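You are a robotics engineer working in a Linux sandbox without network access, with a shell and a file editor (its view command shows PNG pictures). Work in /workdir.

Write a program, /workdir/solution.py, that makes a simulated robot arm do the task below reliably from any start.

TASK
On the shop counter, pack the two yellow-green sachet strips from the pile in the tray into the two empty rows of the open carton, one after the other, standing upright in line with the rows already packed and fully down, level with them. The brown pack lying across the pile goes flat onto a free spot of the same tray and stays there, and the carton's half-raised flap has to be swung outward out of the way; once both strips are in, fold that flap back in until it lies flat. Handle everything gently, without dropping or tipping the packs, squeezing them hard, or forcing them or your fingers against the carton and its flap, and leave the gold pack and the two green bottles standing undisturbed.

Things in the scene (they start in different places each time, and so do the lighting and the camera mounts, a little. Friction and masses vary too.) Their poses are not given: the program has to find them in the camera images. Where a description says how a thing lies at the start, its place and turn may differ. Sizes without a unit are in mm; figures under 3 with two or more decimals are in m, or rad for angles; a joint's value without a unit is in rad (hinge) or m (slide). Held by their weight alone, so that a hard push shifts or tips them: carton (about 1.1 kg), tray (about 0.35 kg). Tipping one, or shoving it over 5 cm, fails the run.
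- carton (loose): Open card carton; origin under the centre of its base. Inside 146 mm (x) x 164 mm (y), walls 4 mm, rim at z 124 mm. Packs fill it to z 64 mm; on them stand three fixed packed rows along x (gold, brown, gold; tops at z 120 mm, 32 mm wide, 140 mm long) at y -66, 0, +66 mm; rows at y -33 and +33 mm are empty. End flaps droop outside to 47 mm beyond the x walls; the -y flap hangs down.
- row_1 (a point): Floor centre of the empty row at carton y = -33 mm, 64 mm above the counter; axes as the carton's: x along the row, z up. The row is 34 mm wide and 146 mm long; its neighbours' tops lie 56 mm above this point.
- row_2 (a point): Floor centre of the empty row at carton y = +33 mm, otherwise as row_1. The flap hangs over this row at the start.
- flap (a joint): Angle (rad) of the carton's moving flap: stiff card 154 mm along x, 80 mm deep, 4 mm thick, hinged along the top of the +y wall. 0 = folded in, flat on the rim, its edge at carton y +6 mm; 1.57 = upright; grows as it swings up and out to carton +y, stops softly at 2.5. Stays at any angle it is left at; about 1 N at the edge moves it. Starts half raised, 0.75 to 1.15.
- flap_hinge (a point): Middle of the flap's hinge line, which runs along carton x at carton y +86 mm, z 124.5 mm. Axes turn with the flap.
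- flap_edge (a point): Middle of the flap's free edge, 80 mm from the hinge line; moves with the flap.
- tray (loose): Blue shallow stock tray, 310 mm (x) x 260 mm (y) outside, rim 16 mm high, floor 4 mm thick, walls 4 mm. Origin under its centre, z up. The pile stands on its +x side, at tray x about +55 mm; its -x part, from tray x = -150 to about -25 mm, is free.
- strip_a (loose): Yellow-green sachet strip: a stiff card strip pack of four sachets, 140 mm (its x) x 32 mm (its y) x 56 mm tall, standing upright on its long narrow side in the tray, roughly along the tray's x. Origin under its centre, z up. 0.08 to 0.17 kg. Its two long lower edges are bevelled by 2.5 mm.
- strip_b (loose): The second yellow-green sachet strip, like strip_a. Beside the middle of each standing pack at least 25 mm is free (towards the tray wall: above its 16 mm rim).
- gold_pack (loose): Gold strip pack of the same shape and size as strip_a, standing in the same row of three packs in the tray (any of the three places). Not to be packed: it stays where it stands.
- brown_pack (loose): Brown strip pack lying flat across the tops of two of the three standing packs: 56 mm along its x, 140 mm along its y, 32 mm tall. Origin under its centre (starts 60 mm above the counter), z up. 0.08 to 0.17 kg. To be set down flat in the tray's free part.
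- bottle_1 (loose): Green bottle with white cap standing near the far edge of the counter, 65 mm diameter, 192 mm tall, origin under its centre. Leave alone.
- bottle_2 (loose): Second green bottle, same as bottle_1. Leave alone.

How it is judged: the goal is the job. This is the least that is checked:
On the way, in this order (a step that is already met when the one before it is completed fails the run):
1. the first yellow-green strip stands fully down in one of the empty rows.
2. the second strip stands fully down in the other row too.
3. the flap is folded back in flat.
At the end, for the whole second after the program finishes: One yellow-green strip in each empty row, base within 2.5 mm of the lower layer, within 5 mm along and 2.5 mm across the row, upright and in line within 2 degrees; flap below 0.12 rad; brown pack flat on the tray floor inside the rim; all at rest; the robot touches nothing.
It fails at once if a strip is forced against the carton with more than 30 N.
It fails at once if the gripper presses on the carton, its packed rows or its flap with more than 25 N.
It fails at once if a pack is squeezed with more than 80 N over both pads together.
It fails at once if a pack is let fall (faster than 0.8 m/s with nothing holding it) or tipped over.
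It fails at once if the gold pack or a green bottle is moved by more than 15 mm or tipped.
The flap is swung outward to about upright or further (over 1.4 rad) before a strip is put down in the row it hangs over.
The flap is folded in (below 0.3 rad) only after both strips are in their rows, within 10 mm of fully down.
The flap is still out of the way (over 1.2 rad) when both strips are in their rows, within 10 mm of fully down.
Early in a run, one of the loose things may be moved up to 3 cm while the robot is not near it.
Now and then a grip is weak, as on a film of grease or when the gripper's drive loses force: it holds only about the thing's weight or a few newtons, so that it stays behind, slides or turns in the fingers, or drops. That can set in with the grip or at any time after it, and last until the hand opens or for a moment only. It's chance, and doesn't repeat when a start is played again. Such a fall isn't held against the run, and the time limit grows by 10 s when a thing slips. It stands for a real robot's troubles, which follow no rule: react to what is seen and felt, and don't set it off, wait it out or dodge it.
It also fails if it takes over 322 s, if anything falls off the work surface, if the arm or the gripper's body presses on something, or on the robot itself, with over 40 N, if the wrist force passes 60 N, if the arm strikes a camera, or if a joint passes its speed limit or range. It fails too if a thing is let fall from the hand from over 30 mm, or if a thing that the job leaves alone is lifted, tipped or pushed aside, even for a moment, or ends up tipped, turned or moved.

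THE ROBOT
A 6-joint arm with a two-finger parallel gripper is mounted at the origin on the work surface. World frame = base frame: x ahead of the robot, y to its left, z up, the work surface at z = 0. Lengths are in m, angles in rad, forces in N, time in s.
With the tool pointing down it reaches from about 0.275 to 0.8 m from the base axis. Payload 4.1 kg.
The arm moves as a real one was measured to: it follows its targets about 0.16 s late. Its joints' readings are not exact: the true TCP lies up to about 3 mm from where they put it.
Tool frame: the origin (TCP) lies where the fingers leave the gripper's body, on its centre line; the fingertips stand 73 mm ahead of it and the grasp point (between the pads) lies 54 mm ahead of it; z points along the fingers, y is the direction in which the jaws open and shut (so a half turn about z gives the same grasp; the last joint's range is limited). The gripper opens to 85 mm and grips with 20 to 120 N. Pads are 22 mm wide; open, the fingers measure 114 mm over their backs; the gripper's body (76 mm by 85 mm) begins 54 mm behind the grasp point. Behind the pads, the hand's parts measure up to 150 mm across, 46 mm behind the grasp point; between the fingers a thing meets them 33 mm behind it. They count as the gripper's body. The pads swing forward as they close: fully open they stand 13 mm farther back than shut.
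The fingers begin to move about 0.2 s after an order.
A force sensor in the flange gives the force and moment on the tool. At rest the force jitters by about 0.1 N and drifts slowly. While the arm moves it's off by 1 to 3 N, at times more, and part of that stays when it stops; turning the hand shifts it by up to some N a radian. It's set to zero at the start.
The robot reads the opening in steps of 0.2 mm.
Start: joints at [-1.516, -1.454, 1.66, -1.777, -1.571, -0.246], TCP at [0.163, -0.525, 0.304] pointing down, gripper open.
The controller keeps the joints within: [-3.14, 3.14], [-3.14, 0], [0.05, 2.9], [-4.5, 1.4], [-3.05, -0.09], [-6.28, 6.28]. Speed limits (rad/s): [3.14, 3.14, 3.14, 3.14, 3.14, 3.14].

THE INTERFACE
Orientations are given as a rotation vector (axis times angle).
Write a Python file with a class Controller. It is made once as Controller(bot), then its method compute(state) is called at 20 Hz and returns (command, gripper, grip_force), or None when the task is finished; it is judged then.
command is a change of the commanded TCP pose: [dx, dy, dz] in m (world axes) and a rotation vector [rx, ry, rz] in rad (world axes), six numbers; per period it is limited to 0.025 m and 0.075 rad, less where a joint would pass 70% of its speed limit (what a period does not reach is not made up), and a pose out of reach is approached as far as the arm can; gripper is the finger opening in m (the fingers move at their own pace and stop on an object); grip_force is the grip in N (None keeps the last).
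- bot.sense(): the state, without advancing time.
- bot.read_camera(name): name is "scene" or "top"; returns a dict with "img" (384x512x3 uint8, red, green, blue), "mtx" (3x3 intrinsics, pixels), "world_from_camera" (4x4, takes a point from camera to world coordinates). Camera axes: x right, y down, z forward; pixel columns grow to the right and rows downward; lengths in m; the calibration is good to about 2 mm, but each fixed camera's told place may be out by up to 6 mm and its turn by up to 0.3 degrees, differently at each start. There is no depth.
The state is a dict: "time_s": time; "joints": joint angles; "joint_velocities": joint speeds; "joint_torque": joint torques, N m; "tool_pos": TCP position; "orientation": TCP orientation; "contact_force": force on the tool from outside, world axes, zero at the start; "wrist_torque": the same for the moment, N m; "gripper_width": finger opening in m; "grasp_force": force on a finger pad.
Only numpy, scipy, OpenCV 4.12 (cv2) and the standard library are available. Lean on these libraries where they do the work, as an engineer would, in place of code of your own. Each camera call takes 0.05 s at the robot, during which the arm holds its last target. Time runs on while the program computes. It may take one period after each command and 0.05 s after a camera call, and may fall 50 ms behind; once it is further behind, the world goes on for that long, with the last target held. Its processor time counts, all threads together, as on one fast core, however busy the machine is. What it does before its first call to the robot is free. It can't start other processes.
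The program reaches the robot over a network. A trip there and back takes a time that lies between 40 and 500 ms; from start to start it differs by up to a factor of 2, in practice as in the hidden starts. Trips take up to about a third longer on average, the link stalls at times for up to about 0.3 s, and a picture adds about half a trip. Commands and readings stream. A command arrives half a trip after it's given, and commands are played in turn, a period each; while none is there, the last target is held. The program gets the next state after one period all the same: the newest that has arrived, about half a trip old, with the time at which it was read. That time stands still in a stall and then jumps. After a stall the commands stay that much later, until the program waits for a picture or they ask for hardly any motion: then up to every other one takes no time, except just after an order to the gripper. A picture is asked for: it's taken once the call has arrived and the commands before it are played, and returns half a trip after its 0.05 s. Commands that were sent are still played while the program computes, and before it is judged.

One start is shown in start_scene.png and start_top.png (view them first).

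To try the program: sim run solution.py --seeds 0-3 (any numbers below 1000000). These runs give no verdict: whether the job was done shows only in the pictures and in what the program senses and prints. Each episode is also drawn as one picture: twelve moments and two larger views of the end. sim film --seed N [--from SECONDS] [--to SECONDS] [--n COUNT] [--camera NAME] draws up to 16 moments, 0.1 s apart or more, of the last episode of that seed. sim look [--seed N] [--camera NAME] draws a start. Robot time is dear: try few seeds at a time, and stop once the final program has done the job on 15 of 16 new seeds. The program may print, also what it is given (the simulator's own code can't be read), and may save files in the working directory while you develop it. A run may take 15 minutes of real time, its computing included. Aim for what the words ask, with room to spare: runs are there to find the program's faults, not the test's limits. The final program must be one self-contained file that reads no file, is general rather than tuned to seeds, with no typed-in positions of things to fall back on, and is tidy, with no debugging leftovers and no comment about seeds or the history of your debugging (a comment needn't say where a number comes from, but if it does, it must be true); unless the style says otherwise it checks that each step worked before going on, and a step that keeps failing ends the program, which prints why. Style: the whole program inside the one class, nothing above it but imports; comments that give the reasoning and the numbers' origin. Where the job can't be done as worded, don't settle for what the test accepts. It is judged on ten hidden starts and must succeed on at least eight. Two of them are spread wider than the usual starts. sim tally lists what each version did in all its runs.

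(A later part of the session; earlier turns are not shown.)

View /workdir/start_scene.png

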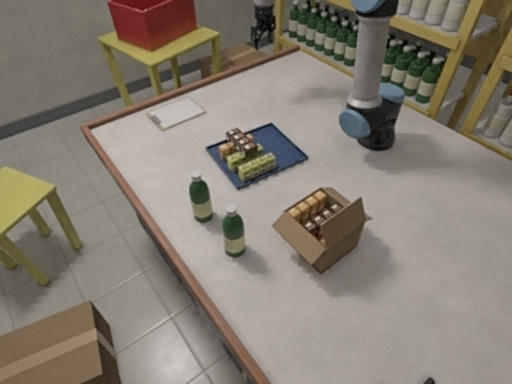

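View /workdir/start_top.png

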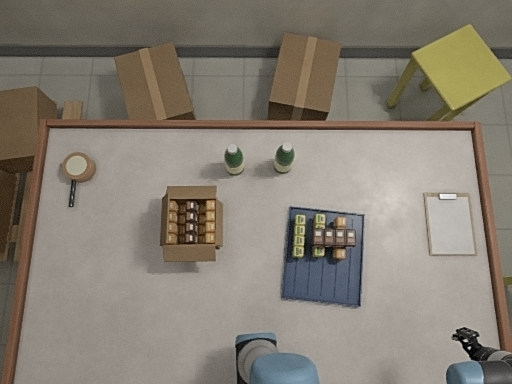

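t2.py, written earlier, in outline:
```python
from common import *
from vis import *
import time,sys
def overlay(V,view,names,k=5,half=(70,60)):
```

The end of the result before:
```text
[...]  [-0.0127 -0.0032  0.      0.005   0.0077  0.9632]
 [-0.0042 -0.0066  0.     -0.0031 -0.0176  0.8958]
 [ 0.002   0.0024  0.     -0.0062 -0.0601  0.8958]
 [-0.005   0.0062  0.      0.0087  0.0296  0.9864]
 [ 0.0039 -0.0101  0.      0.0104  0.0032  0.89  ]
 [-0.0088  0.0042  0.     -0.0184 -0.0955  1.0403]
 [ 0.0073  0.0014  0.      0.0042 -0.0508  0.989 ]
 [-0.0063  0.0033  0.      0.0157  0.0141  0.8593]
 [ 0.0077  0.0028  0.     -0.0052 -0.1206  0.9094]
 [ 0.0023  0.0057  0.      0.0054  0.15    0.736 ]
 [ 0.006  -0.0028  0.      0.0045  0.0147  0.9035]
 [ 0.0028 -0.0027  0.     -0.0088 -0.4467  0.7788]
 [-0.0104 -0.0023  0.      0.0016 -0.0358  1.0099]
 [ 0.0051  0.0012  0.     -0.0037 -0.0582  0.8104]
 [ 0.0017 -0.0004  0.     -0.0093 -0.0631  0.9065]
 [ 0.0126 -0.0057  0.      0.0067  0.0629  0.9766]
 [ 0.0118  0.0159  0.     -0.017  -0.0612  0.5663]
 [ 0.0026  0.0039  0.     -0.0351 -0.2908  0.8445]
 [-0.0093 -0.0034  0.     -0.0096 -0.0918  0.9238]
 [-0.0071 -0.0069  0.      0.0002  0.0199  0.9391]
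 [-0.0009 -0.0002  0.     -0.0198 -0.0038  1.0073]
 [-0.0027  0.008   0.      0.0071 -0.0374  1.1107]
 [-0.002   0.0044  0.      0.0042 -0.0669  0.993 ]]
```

```bash
cd /workdir; sed -i 's/G=np.array(\[.*/G=np.array([.123,.082,.095,.075,.102,.069,.077,.08,.003,.121])/' vis.py
cat > exp_base.py <<'E'

import pickle,time
np.set_printoptions(precision=4,suppress=True,linewidth=150)
class Base(Vis):
    def __init__(s,bot):
        Vis.__init__(s); s.bot=bot; st=bot.sense(); s.st=st
        s.target=np.array(st['tool_pos']); s.rot=Rotation.from_rotvec(st['orientation'])
        s.grip=.085; s.force=20; s.plan_=s.job(); s.log=[]; s.tag=''; s.shots=[]
    def compute(s,st):
        s.st=st
        try: p,r=next(s.plan_)
        except StopIteration:
            pickle.dump((s.log,s.shots),open('data/exp_%d.pkl'%time.time_ns(),'wb')); return None
        cmd=np.r_[p-s.target,(r*s.rot.inv()).as_rotvec()]
        s.target=np.array(p); s.rot=r
        s.log.append(dict(st,target=s.target,tag=s.tag,grip=s.grip))
        return cmd,s.grip,s.force
    def down(s,yaw): return Rotation.from_euler('xz',[np.pi,yaw])
    def hold(s,t):
        for _ in range(int(t*20)): yield s.target,s.rot
    def move(s,p,yaw=None,v=.2,wait=True):
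        p0,r0=s.target,s.rot; p=np.array(p); dr=np.zeros(3) if yaw is None else (s.down(yaw)*r0.inv()).as_rotvec()
        d=np.linalg.norm(p-p0)
        n=int(max(1.5*d/v,1.5*np.linalg.norm(dr)/1.1,np.sqrt(6*d/1.))*20)+1
        for k in range(1,n+1):
            u=k/n; u=u*u*(3-2*u)
            yield p0+(p-p0)*u,Rotation.from_rotvec(dr*u)*r0
        if wait: yield from s.hold(1.0)
    def probe(s,d,dist,lead=.0012,thr=2.5,v=.004):
        yield from s.hold(.5)
        f0=s.st['contact_force'].copy(); p0=s.target.copy(); off=s.target-s.st['tool_pos']; d=np.array(d,float)
        while (s.target-p0)@d<dist and -(s.st['contact_force']-f0)@d<thr:
            yield s.target+d*np.clip(lead-(s.target-off-s.st['tool_pos'])@d,0,v/20),s.rot
        hit=s.st['tool_pos'].copy()
        yield from s.hold(1)
        print(s.tag,'hit',hit,'rest',s.st['tool_pos'],'tgt',s.target,'f',s.st['contact_force']-f0)
        for _ in range(30): yield s.target-d*.0001,s.rot
        return hit
    def look(s):
        a,b=s.bot.read_camera('top'),s.bot.read_camera('scene'); s.shots.append(dict(top0=a,scene0=b,st=s.st,tag=s.tag))
        V=s; top=V.prepare('top',a); sc=V.prepare('scene',b)
        V.find_bottles(top); V.hide_bottles(top); V.hide_bottles(sc)
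        if not V.things:
            V.OPEN=3
            V.things['tray']=V.blob_rectangle(top,V.coloured(top,200,280,.08),.012)
            m=V.coloured(top,30,78,.12)&(1-V.outline(top,V.faces('tray',V.things['tray'],V.eye(top)),0))
            V.OPEN=17
            V.things['carton']=np.r_[V.blob_rectangle(top,m,.11),.95]
        for _ in range(2): V.things['carton'],c=V.fit([top],'carton',V.things['carton'],[0,1,3,4])
        print('carton',V.things['carton'],V.fit([sc],'carton',V.things['carton'],[0,1,3,4])[0])
E
cat > e1.py <<'E'
class Controller(Base):
    def job(s):
        s.look(); c=s.things['carton']; P=lambda *l:s.place(c,l)+[0,0,.073]
        s.grip=0; s.tag='go'
        yield from s.move([.35,-.25,.33],c[3]-np.pi/2,wait=False)
        yield from s.move(P(0,-.005,.23),c[3]-np.pi/2)
        yield from s.move(P(0,-.005,.142),v=.08)
        s.tag='flap'
        arc=lambda a:P(0,.086-.08*np.cos(a)-.011,.1245+.08*np.sin(a)-.016)
        yield from s.move(arc(.45),wait=False,v=.04)
        for a in np.arange(.45,2.15,.025): yield arc(a),s.rot
        yield from s.hold(1)
        yield from s.move(P(0,.05,.22),v=.1,wait=False)
        s.tag='out'
        yield from s.move([.28,-.2,.33],c[3])
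        s.things['carton'][4]=2.1
        s.look(); c=s.things['carton']
        yield from s.move(P(0,0,.2),c[3],wait=False)
        yield from s.move(P(0,0,.128))
        s.tag='z'; yield from s.probe([0,0,-1],.015,lead=.001)
        yield from s.move(P(0,0,.135),wait=False); s.grip=.056
        yield from s.hold(1.5)
        yield from s.move(P(0,0,.102),v=.03)
        R=s.turn(c[3])
        for x in(0,.045,-.045):
          for sg in(1,-1):
            s.tag='y%g_%d'%(x,sg); yield from s.move(P(x,0,.102),v=.05,wait=False)
            h=yield from s.probe(sg*R[:,1],.025,thr=1.5,lead=.0015); print('  local',(h-c[:3])@R,s.st['gripper_width'])
        for sg in(1,-1):
            s.tag='x%d'%sg; yield from s.move(P(sg*.05,0,.102),v=.05,wait=False)
            h=yield from s.probe(sg*R[:,0],.025,thr=1.5,lead=.0015); print('  local',(h-c[:3])@R)
        yield from s.move(P(0,0,.102),v=.05,wait=False)
        yield from s.move(P(0,0,.2),wait=False)
        yield from s.move([.28,-.2,.33],c[3]); s.look()
E
cat vis.py exp_base.py e1.py > x.py; time sim run x.py --seeds 1; ls pics data | grep -v cap
```

```text
seed 1: ran (99.52 s, 0.72 s of it while the program computed)
  peaks (forces smoothed over 0.04 s; joint_speed as a share of its limit): {'wrist_N': 13.52, 'joint_speed': 0.43}
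  printed:
    carton [ 0.583  -0.1276  0.      0.1759  0.9316] [ 0.594  -0.1358  0.      0.1946  1.0211]
    carton [ 0.6059 -0.137   0.      0.1785  2.4257] [ 0.6165 -0.1444  0.      0.1881  2.3901]
    z hit [ 0.6059 -0.137   0.191 ] rest [ 0.6059 -0.137   0.1908] tgt [ 0.6059 -0.137   0.19  ] f [-6.2679  2.174  11.2272]
    y0_1 hit [ 0.6063 -0.1375  0.1763] rest [ 0.6061 -0.1363  0.1763] tgt [ 0.6056 -0.1354  0.175 ] f [ 1.1809 -3.0796 -0.2113]
      local [ 0.0003 -0.0005  0.1763] 0.055955
    y0_-1 hit [ 0.606  -0.1377  0.175 ] rest [ 0.6062 -0.1386  0.175 ] tgt [ 0.6062 -0.1386  0.175 ] f [-0.5289  3.475   0.8865]
      local [-0.     -0.0006  0.175 ] 0.055955
    y0.045_1 hit [ 0.65   -0.1281  0.175 ] rest [ 0.6498 -0.127   0.175 ] tgt [ 0.6498 -0.1267  0.175 ] f [-0.0239 -3.2002 -0.3895]
      local [0.045 0.001 0.175] 0.055955
    y0.045_-1 hit [ 0.653  -0.1445  0.175 ] rest [ 0.6532 -0.1455  0.175 ] tgt [ 0.6532 -0.1458  0.175 ] f [-1.5924  3.6662  0.1393]
      local [ 0.045  -0.0157  0.175 ] 0.055955
    y-0.045_1 hit [ 0.5614 -0.1439  0.175 ] rest [ 0.5612 -0.1428  0.1751] tgt [ 0.5612 -0.1425  0.175 ] f [ 0.8164 -3.0094 -0.3987]
      local [-0.045   0.0012  0.175 ] 0.055955
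    y-0.045_-1 hit [ 0.5643 -0.1601  0.175 ] rest [ 0.5646 -0.161   0.175 ] tgt [ 0.5646 -0.1613  0.175 ] f [-0.6325  2.8257  0.9607]
      local [-0.045  -0.0153  0.175 ] 0.055955
    x1 hit [ 0.6723 -0.1251  0.175 ] rest [ 0.6735 -0.1249  0.175 ] tgt [ 0.6737 -0.1248  0.175 ] f [-4.1316 -0.4409  0.9843]
      local [0.0675 0.     0.175 ]
    x-1 hit [ 0.5512 -0.1469  0.175 ] rest [ 0.55   -0.1471  0.175 ] tgt [ 0.5498 -0.1472  0.175 ] f [ 3.13    0.5022 -1.2743]
      local [-0.0556  0.      0.175 ]
    carton [ 0.6052 -0.1338  0.      0.1711  2.4246] [ 0.6157 -0.1411  0.      0.1837  2.395 ]
seed 1 drawn, picture: /workdir/pics/film_25_1.png
1 run
data:
exp_1799222443662121856.pkl

pics:
film_25_1.png

real	2m24.484s
user	0m0.034s
sys	0m0.013s
```

View /workdir/pics/film_25_1.png

```bash
cd /workdir; python3 -c "import matplotlib" ; cat > plot.py <<'E'
import pickle,glob,sys,numpy as np,cv2
def plot(series,t,path,tags=None,W=1800,H=170):
    im=np.full((H*len(series),W,3),255,np.uint8); X=((t-t[0])/(t[-1]-t[0])*(W-70)+65).astype(int)
    for k,(n,Y) in enumerate(series):
        Y=np.array(Y).reshape(len(t),-1); lo,hi=Y.min(),Y.max()+1e-9
        for g in np.linspace(lo,hi,5):
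            y=int(k*H+H-10-(g-lo)/(hi-lo)*(H-25)); cv2.line(im,(65,y),(W,y),(225,)*3); cv2.putText(im,'%.4g'%g,(0,y+4),0,.4,(0,0,0))
        for j in range(Y.shape[1]):
            cv2.polylines(im,[np.c_[X,(k*H+H-10-(Y[:,j]-lo)/(hi-lo)*(H-25))].astype(np.int32)],False,[(0,0,255),(0,160,0),(255,0,0)][j%3],1,cv2.LINE_AA)
        cv2.putText(im,n,(70,k*H+25),0,.5,(0,0,0))
    if tags:
        m=0
        for i in range(len(t)):
            if i==0 or tags[i]!=tags[i-1]:
                m+=1;cv2.line(im,(X[i],0),(X[i],len(im)),(180,)*3); cv2.putText(im,'%s %.1f'%(tags[i],t[i]),(X[i],10+12*(m%3)),0,.4,(0,0,0))
    cv2.imwrite(path,im)
if __name__=='__main__':
    f=sys.argv[3] if len(sys.argv)>3 else sorted(glob.glob('data/exp*'))[-1]
    log=pickle.load(open(f,'rb'))[0]
    log=[l for l in log if float(sys.argv[1])<=l['time_s']<=float(sys.argv[2])]
    g=lambda k:np.array([l[k] for l in log])
    plot([('pos',g('tool_pos')-g('tool_pos')[0]),('tgt-pos mm',np.clip((g('target')-g('tool_pos'))*1e3,-3,3)),('F',g('contact_force')),('M',g('wrist_torque')),('w',np.c_[g('gripper_width'),g('grip')]*1e3),('gf',g('grasp_force'))],g('time_s'),'/tmp/p.png',list(g('tag')))
E
python3 plot.py 0 100
```

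View /tmp/p.png

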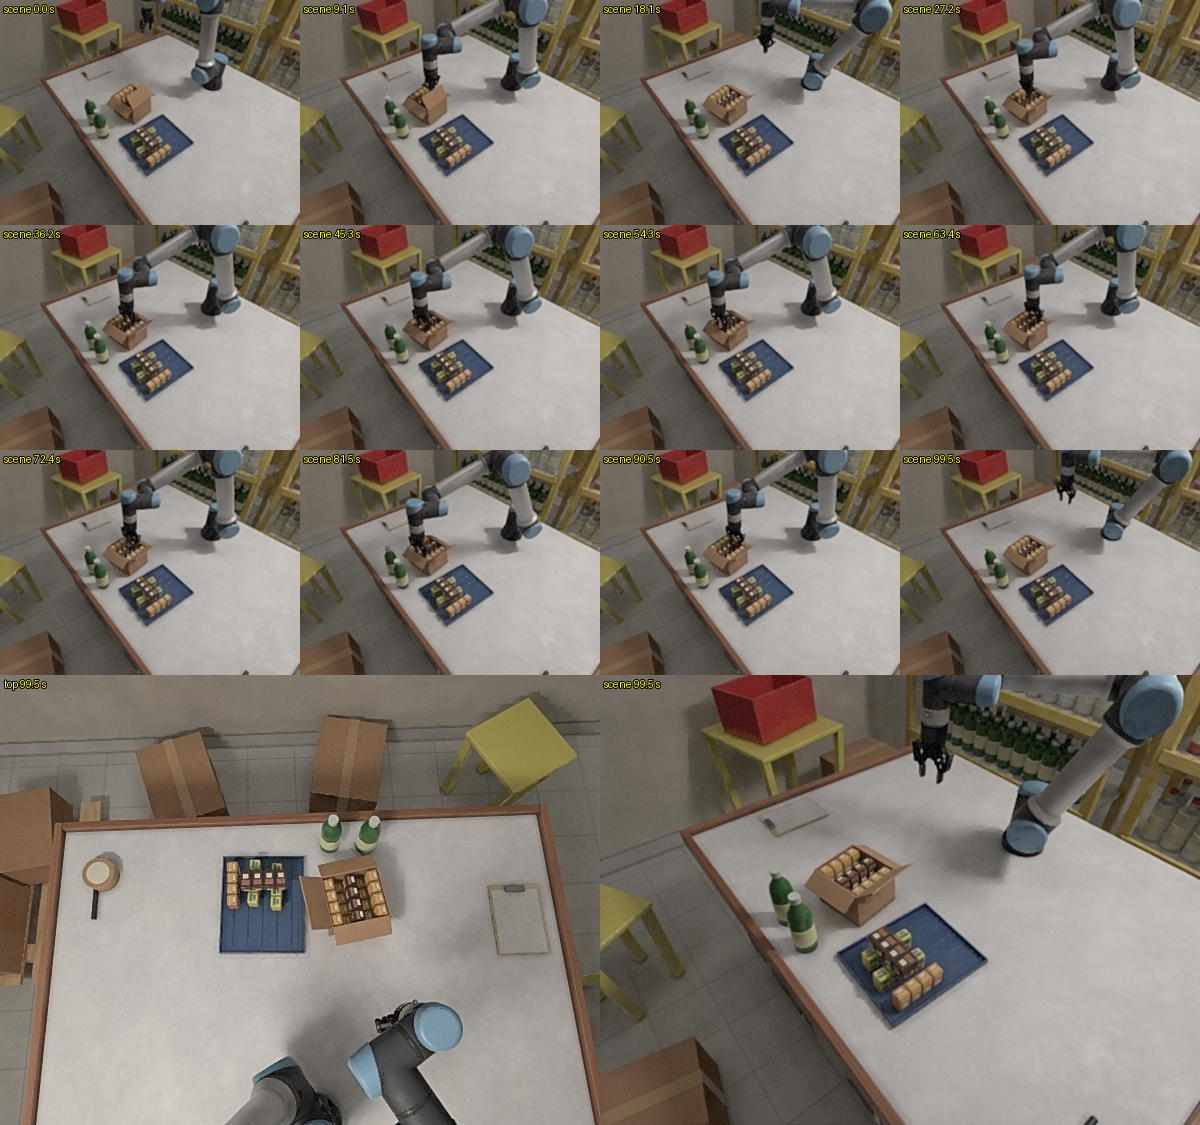

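```text
Traceback (most recent call last):
  File "<string>", line 1, in <module>
    import matplotlib
ModuleNotFoundError: No module named 'matplotlib'
```

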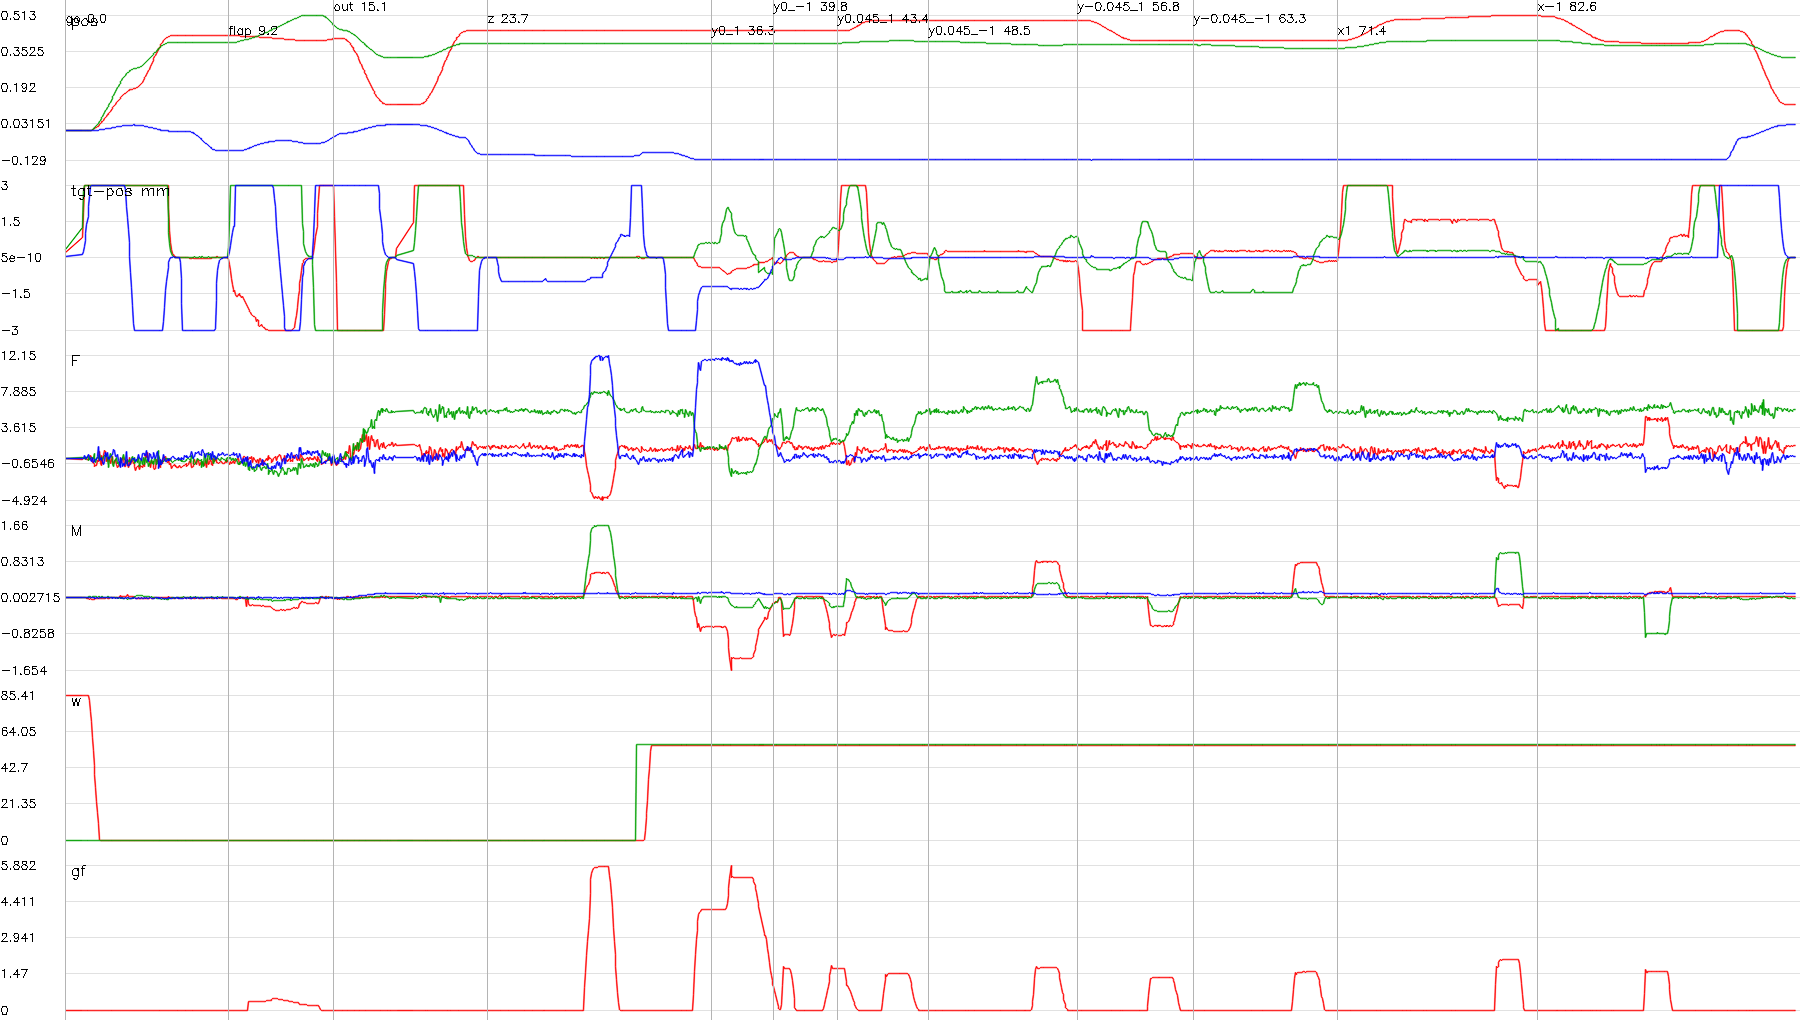

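```bash
cd /workdir; cat >> vis.py <<'E'

    def find_packs(self, top):
        tray = self.things['tray']
        on_tray = self.outline(top, self.place(tray, self.box_faces([.30, .25, .06])), 0)
        green = self.coloured(top, 78, 118, .1) * on_tray
        warm = self.coloured(top, 10, 75, .06) * on_tray
        blue = self.coloured(top, 190, 290, .03)
        yaws = tray[3] + np.arange(-.4, .41, .05)
        score, xy = self.plan(top, 1. * warm - green - blue, .085)
        _, (x, y, yaw) = self.search(score, xy, self.LYING, yaws)
        self.things['brown'] = np.array([x, y, .06, yaw])
        hidden = 1 - self.outline(top, self.faces('brown', self.things['brown'], self.eye(top)), 1)
        for names, own, other in ((('a', 'b'), green, warm), (('gold',), warm, green)):
            score, xy = self.plan(top, (1. * own - other - blue) * hidden, .04)
            for name in names:
                _, (x, y, yaw) = self.search(score, xy, self.STANDING, yaws)
                self.things[name] = np.array([x, y, .004, yaw])
                score[(np.abs((xy - (x, y)) @ self.turn(yaw)[:2, :2]) < (.08, .034)).all(2)] = -1
E
cat > t5.py <<'E'
from t2 import *
ims=[]
for i,d in enumerate(D):
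    t=time.process_time()
    V,top,sc=setup(d); V.find_packs(top); I=dict(V.things)
    for _ in range(2):
      for n in('tray','brown','a','b','gold','carton'): V.things[n],c=V.fit([top],n,V.things[n],[0,1,3]+[4]*(n=='carton'))
    T=V.things['tray'];C=V.things['carton']
    loc=lambda n,F=T:np.r_[((V.things[n]-F[:4])[:3]@V.turn(F[3]))[:2]*1e3,np.degrees(V.things[n][3]-F[3])].round(0)
    print(i,T.round(2),*[loc(n) for n in('brown','a','b','gold')],'| carton y',loc('a',C)[1],loc('b',C)[1],loc('tray',C)[1],'init err',max(np.abs(I[n]-V.things[n])[:2].max() for n in I if n!='carton').round(4),'bottle',min(np.linalg.norm(b-V.things[n][:2]) for b in V.bottles for n in('brown','a','b','carton')).round(3),round(time.process_time()-t,1))
    ims.append(overlay(V,top,['tray','brown','a','b','gold'],3,(52,52)))
cv2.imwrite('/tmp/a.png',np.vstack([np.hstack(ims[i*6:i*6+6]) for i in range(4)]))
E
OMP_NUM_THREADS=1 python3 t5.py
```

View /tmp/a.png

```text
0 [ 0.62  0.14  0.   -0.04] [54. 33.  3.] [62. 26. -3.] [ 51. -42.  -1.] [54. 92.  2.] | carton y 269.0 205.0 256.0 init err 0.0086 bottle 0.216 1.3
1 [ 0.53 -0.16  0.    0.09] [62. -5. -1.] [55. 91.  3.] [47. 29.  4.] [ 62. -40.  -4.] | carton y -330.0 -392.0 -433.0 init err 0.0044 bottle 0.225 0.9
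2 [ 0.6  -0.14  0.   -0.14] [ 62. -10.   0.] [64. 89.  3.] [59. 27. -0.] [ 55. -42.   2.] | carton y -204.0 -267.0 -295.0 init err 0.002 bottle 0.139 1.1
3 [ 0.52  0.17  0.   -0.13] [ 53. -10.   1.] [60. 96. -1.] [ 50. -43.  -0.] [59. 29. -4.] | carton y 515.0 380.0 430.0 init err 0.0052 bottle 0.234 1.6
4 [ 0.56 -0.15  0.   -0.18] [62. 37.  6.] [59. 25.  0.] [ 63. -48.   1.] [57. 94. -1.] | carton y -236.0 -308.0 -260.0 init err 0.0163 bottle 0.202 1.4
5 [ 0.54  0.28  0.   -0.18] [69. -9.  3.] [55. 94. -0.] [ 63. -41.  -1.] [62. 30.  0.] | carton y 635.0 500.0 546.0 init err 0.0054 bottle 0.281 1.1
6 [0.52 0.3  0.   0.13] [ 62. -17.  -1.] [64. 92.  4.] [ 60. -46.  -2.] [58. 24. -1.] | carton y 543.0 408.0 438.0 init err 0.0059 bottle 0.205 1.0
7 [ 0.53 -0.1   0.   -0.07] [49. -8.  0.] [66. 25. -3.] [ 50. -47.  -2.] [50. 94.  1.] | carton y -345.0 -417.0 -369.0 init err 0.0026 bottle 0.182 1.4
8 [0.56 0.21 0.   0.17] [69. 10.  4.] [62. 31. -4.] [ 52. -41.  -1.] [59. 95. -2.] | carton y 310.0 238.0 275.0 init err 0.0214 bottle 0.158 1.8
9 [ 0.5  -0.28  0.   -0.06] [54. -8. -3.] [ 53. -43.  -1.] [47. 27. -3.] [53. 93.  4.] | carton y -506.0 -436.0 -454.0 init err 0.0031 bottle 0.179 1.5
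10 [ 0.64 -0.15  0.    0.14] [53. -2. -2.] [60. 89. -3.] [60. 28.  1.] [ 62. -41.  -2.] | carton y -200.0 -259.0 -302.0 init err 0.0039 bottle 0.127 1.3
11 [ 0.42 -0.25  0.   -0.15] [ 60. -10.   1.] [57. 92.  2.] [53. 22.  2.] [ 58. -46.   4.] | carton y -460.0 -530.0 -554.0 init err 0.0023 bottle 0.272 1.2
12 [ 0.51  0.14  0.   -0.16] [65. 16.  5.] [52. 22. -1.] [ 66. -47.  -1.] [62. 89.  2.] | carton y 298.0 229.0 278.0 init err 0.0136 bottle 0.219 1.6
13 [ 0.59  0.27  0.   -0.2 ] [69. -9.  5.] [52. 30.  0.] [ 63. -42.  -4.] [48. 96. -1.] | carton y 456.0 383.0 431.0 init err 0.0426 bottle 0.206 1.6
14 [ 0.56 -0.29  0.    0.06] [62. -4. -2.] [64. 90.  3.] [52. 25. -1.] [ 63. -40.  -3.] | carton y -369.0 -435.0 -469.0 init err 0.0026 bottle 0.23 1.0
15 [ 0.55 -0.23  0.   -0.06] [56.  0.  5.] [69. 22.  1.] [ 66. -44.  -2.] [52. 92. -1.] | carton y -428.0 -493.0 -458.0 init err 0.0463 bottle 0.266 1.2
16 [ 0.54 -0.29  0.    0.04] [58. -1.  3.] [63. 30.  0.] [ 47. -45.  -2.] [55. 91. -2.] | carton y -391.0 -467.0 -427.0 init err 0.0519 bottle 0.284 1.7
17 [0.46 0.24 0.   0.14] [61. -5.  1.] [52. 92.  1.] [ 63. -44.  -3.] [58. 27.  3.] | carton y 671.0 540.0 571.0 init err 0.0038 bottle 0.298 2.0
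18 [0.47 0.09 0.   0.02] [ 66. -17.  -3.] [63. 27.  2.] [ 51. -45.   3.] [57. 91. -2.] | carton y 378.0 305.0 340.0 init err 0.0016 bottle 0.218 1.4
19 [0.48 0.3  0.   0.02] [66. -5.  0.] [57. 92. -0.] [58. 23. -0.] [ 63. -43.  -4.] | carton y 562.0 495.0 461.0 init err 0.0053 bottle 0.257 1.4
20 [ 0.49 -0.07  0.   -0.16] [ 56. -12.   0.] [51. 95.  5.] [54. 26. -1.] [ 62. -46.  -0.] | carton y -173.0 -242.0 -269.0 init err 0.0029 bottle 0.207 1.4
21 [0.49 0.26 0.   0.2 ] [57.  8.  1.] [51. 27.  1.] [ 58. -42.  -1.] [48. 92. -0.] | carton y 493.0 426.0 457.0 init err 0.0225 bottle 0.239 1.5
22 [0.44 0.28 0.   0.13] [ 47. -14.  -1.] [52. 92.  1.] [55. 23. -0.] [ 58. -45.  -1.] | carton y 450.0 381.0 355.0 init err 0.006 bottle 0.175 1.7
23 [ 0.55 -0.11  0.   -0.12] [60. -7. -4.] [65. 89.  3.] [60. 21. -2.] [ 59. -46.  -4.] | carton y -196.0 -265.0 -289.0 init err 0.0032 bottle 0.158 1.4
```

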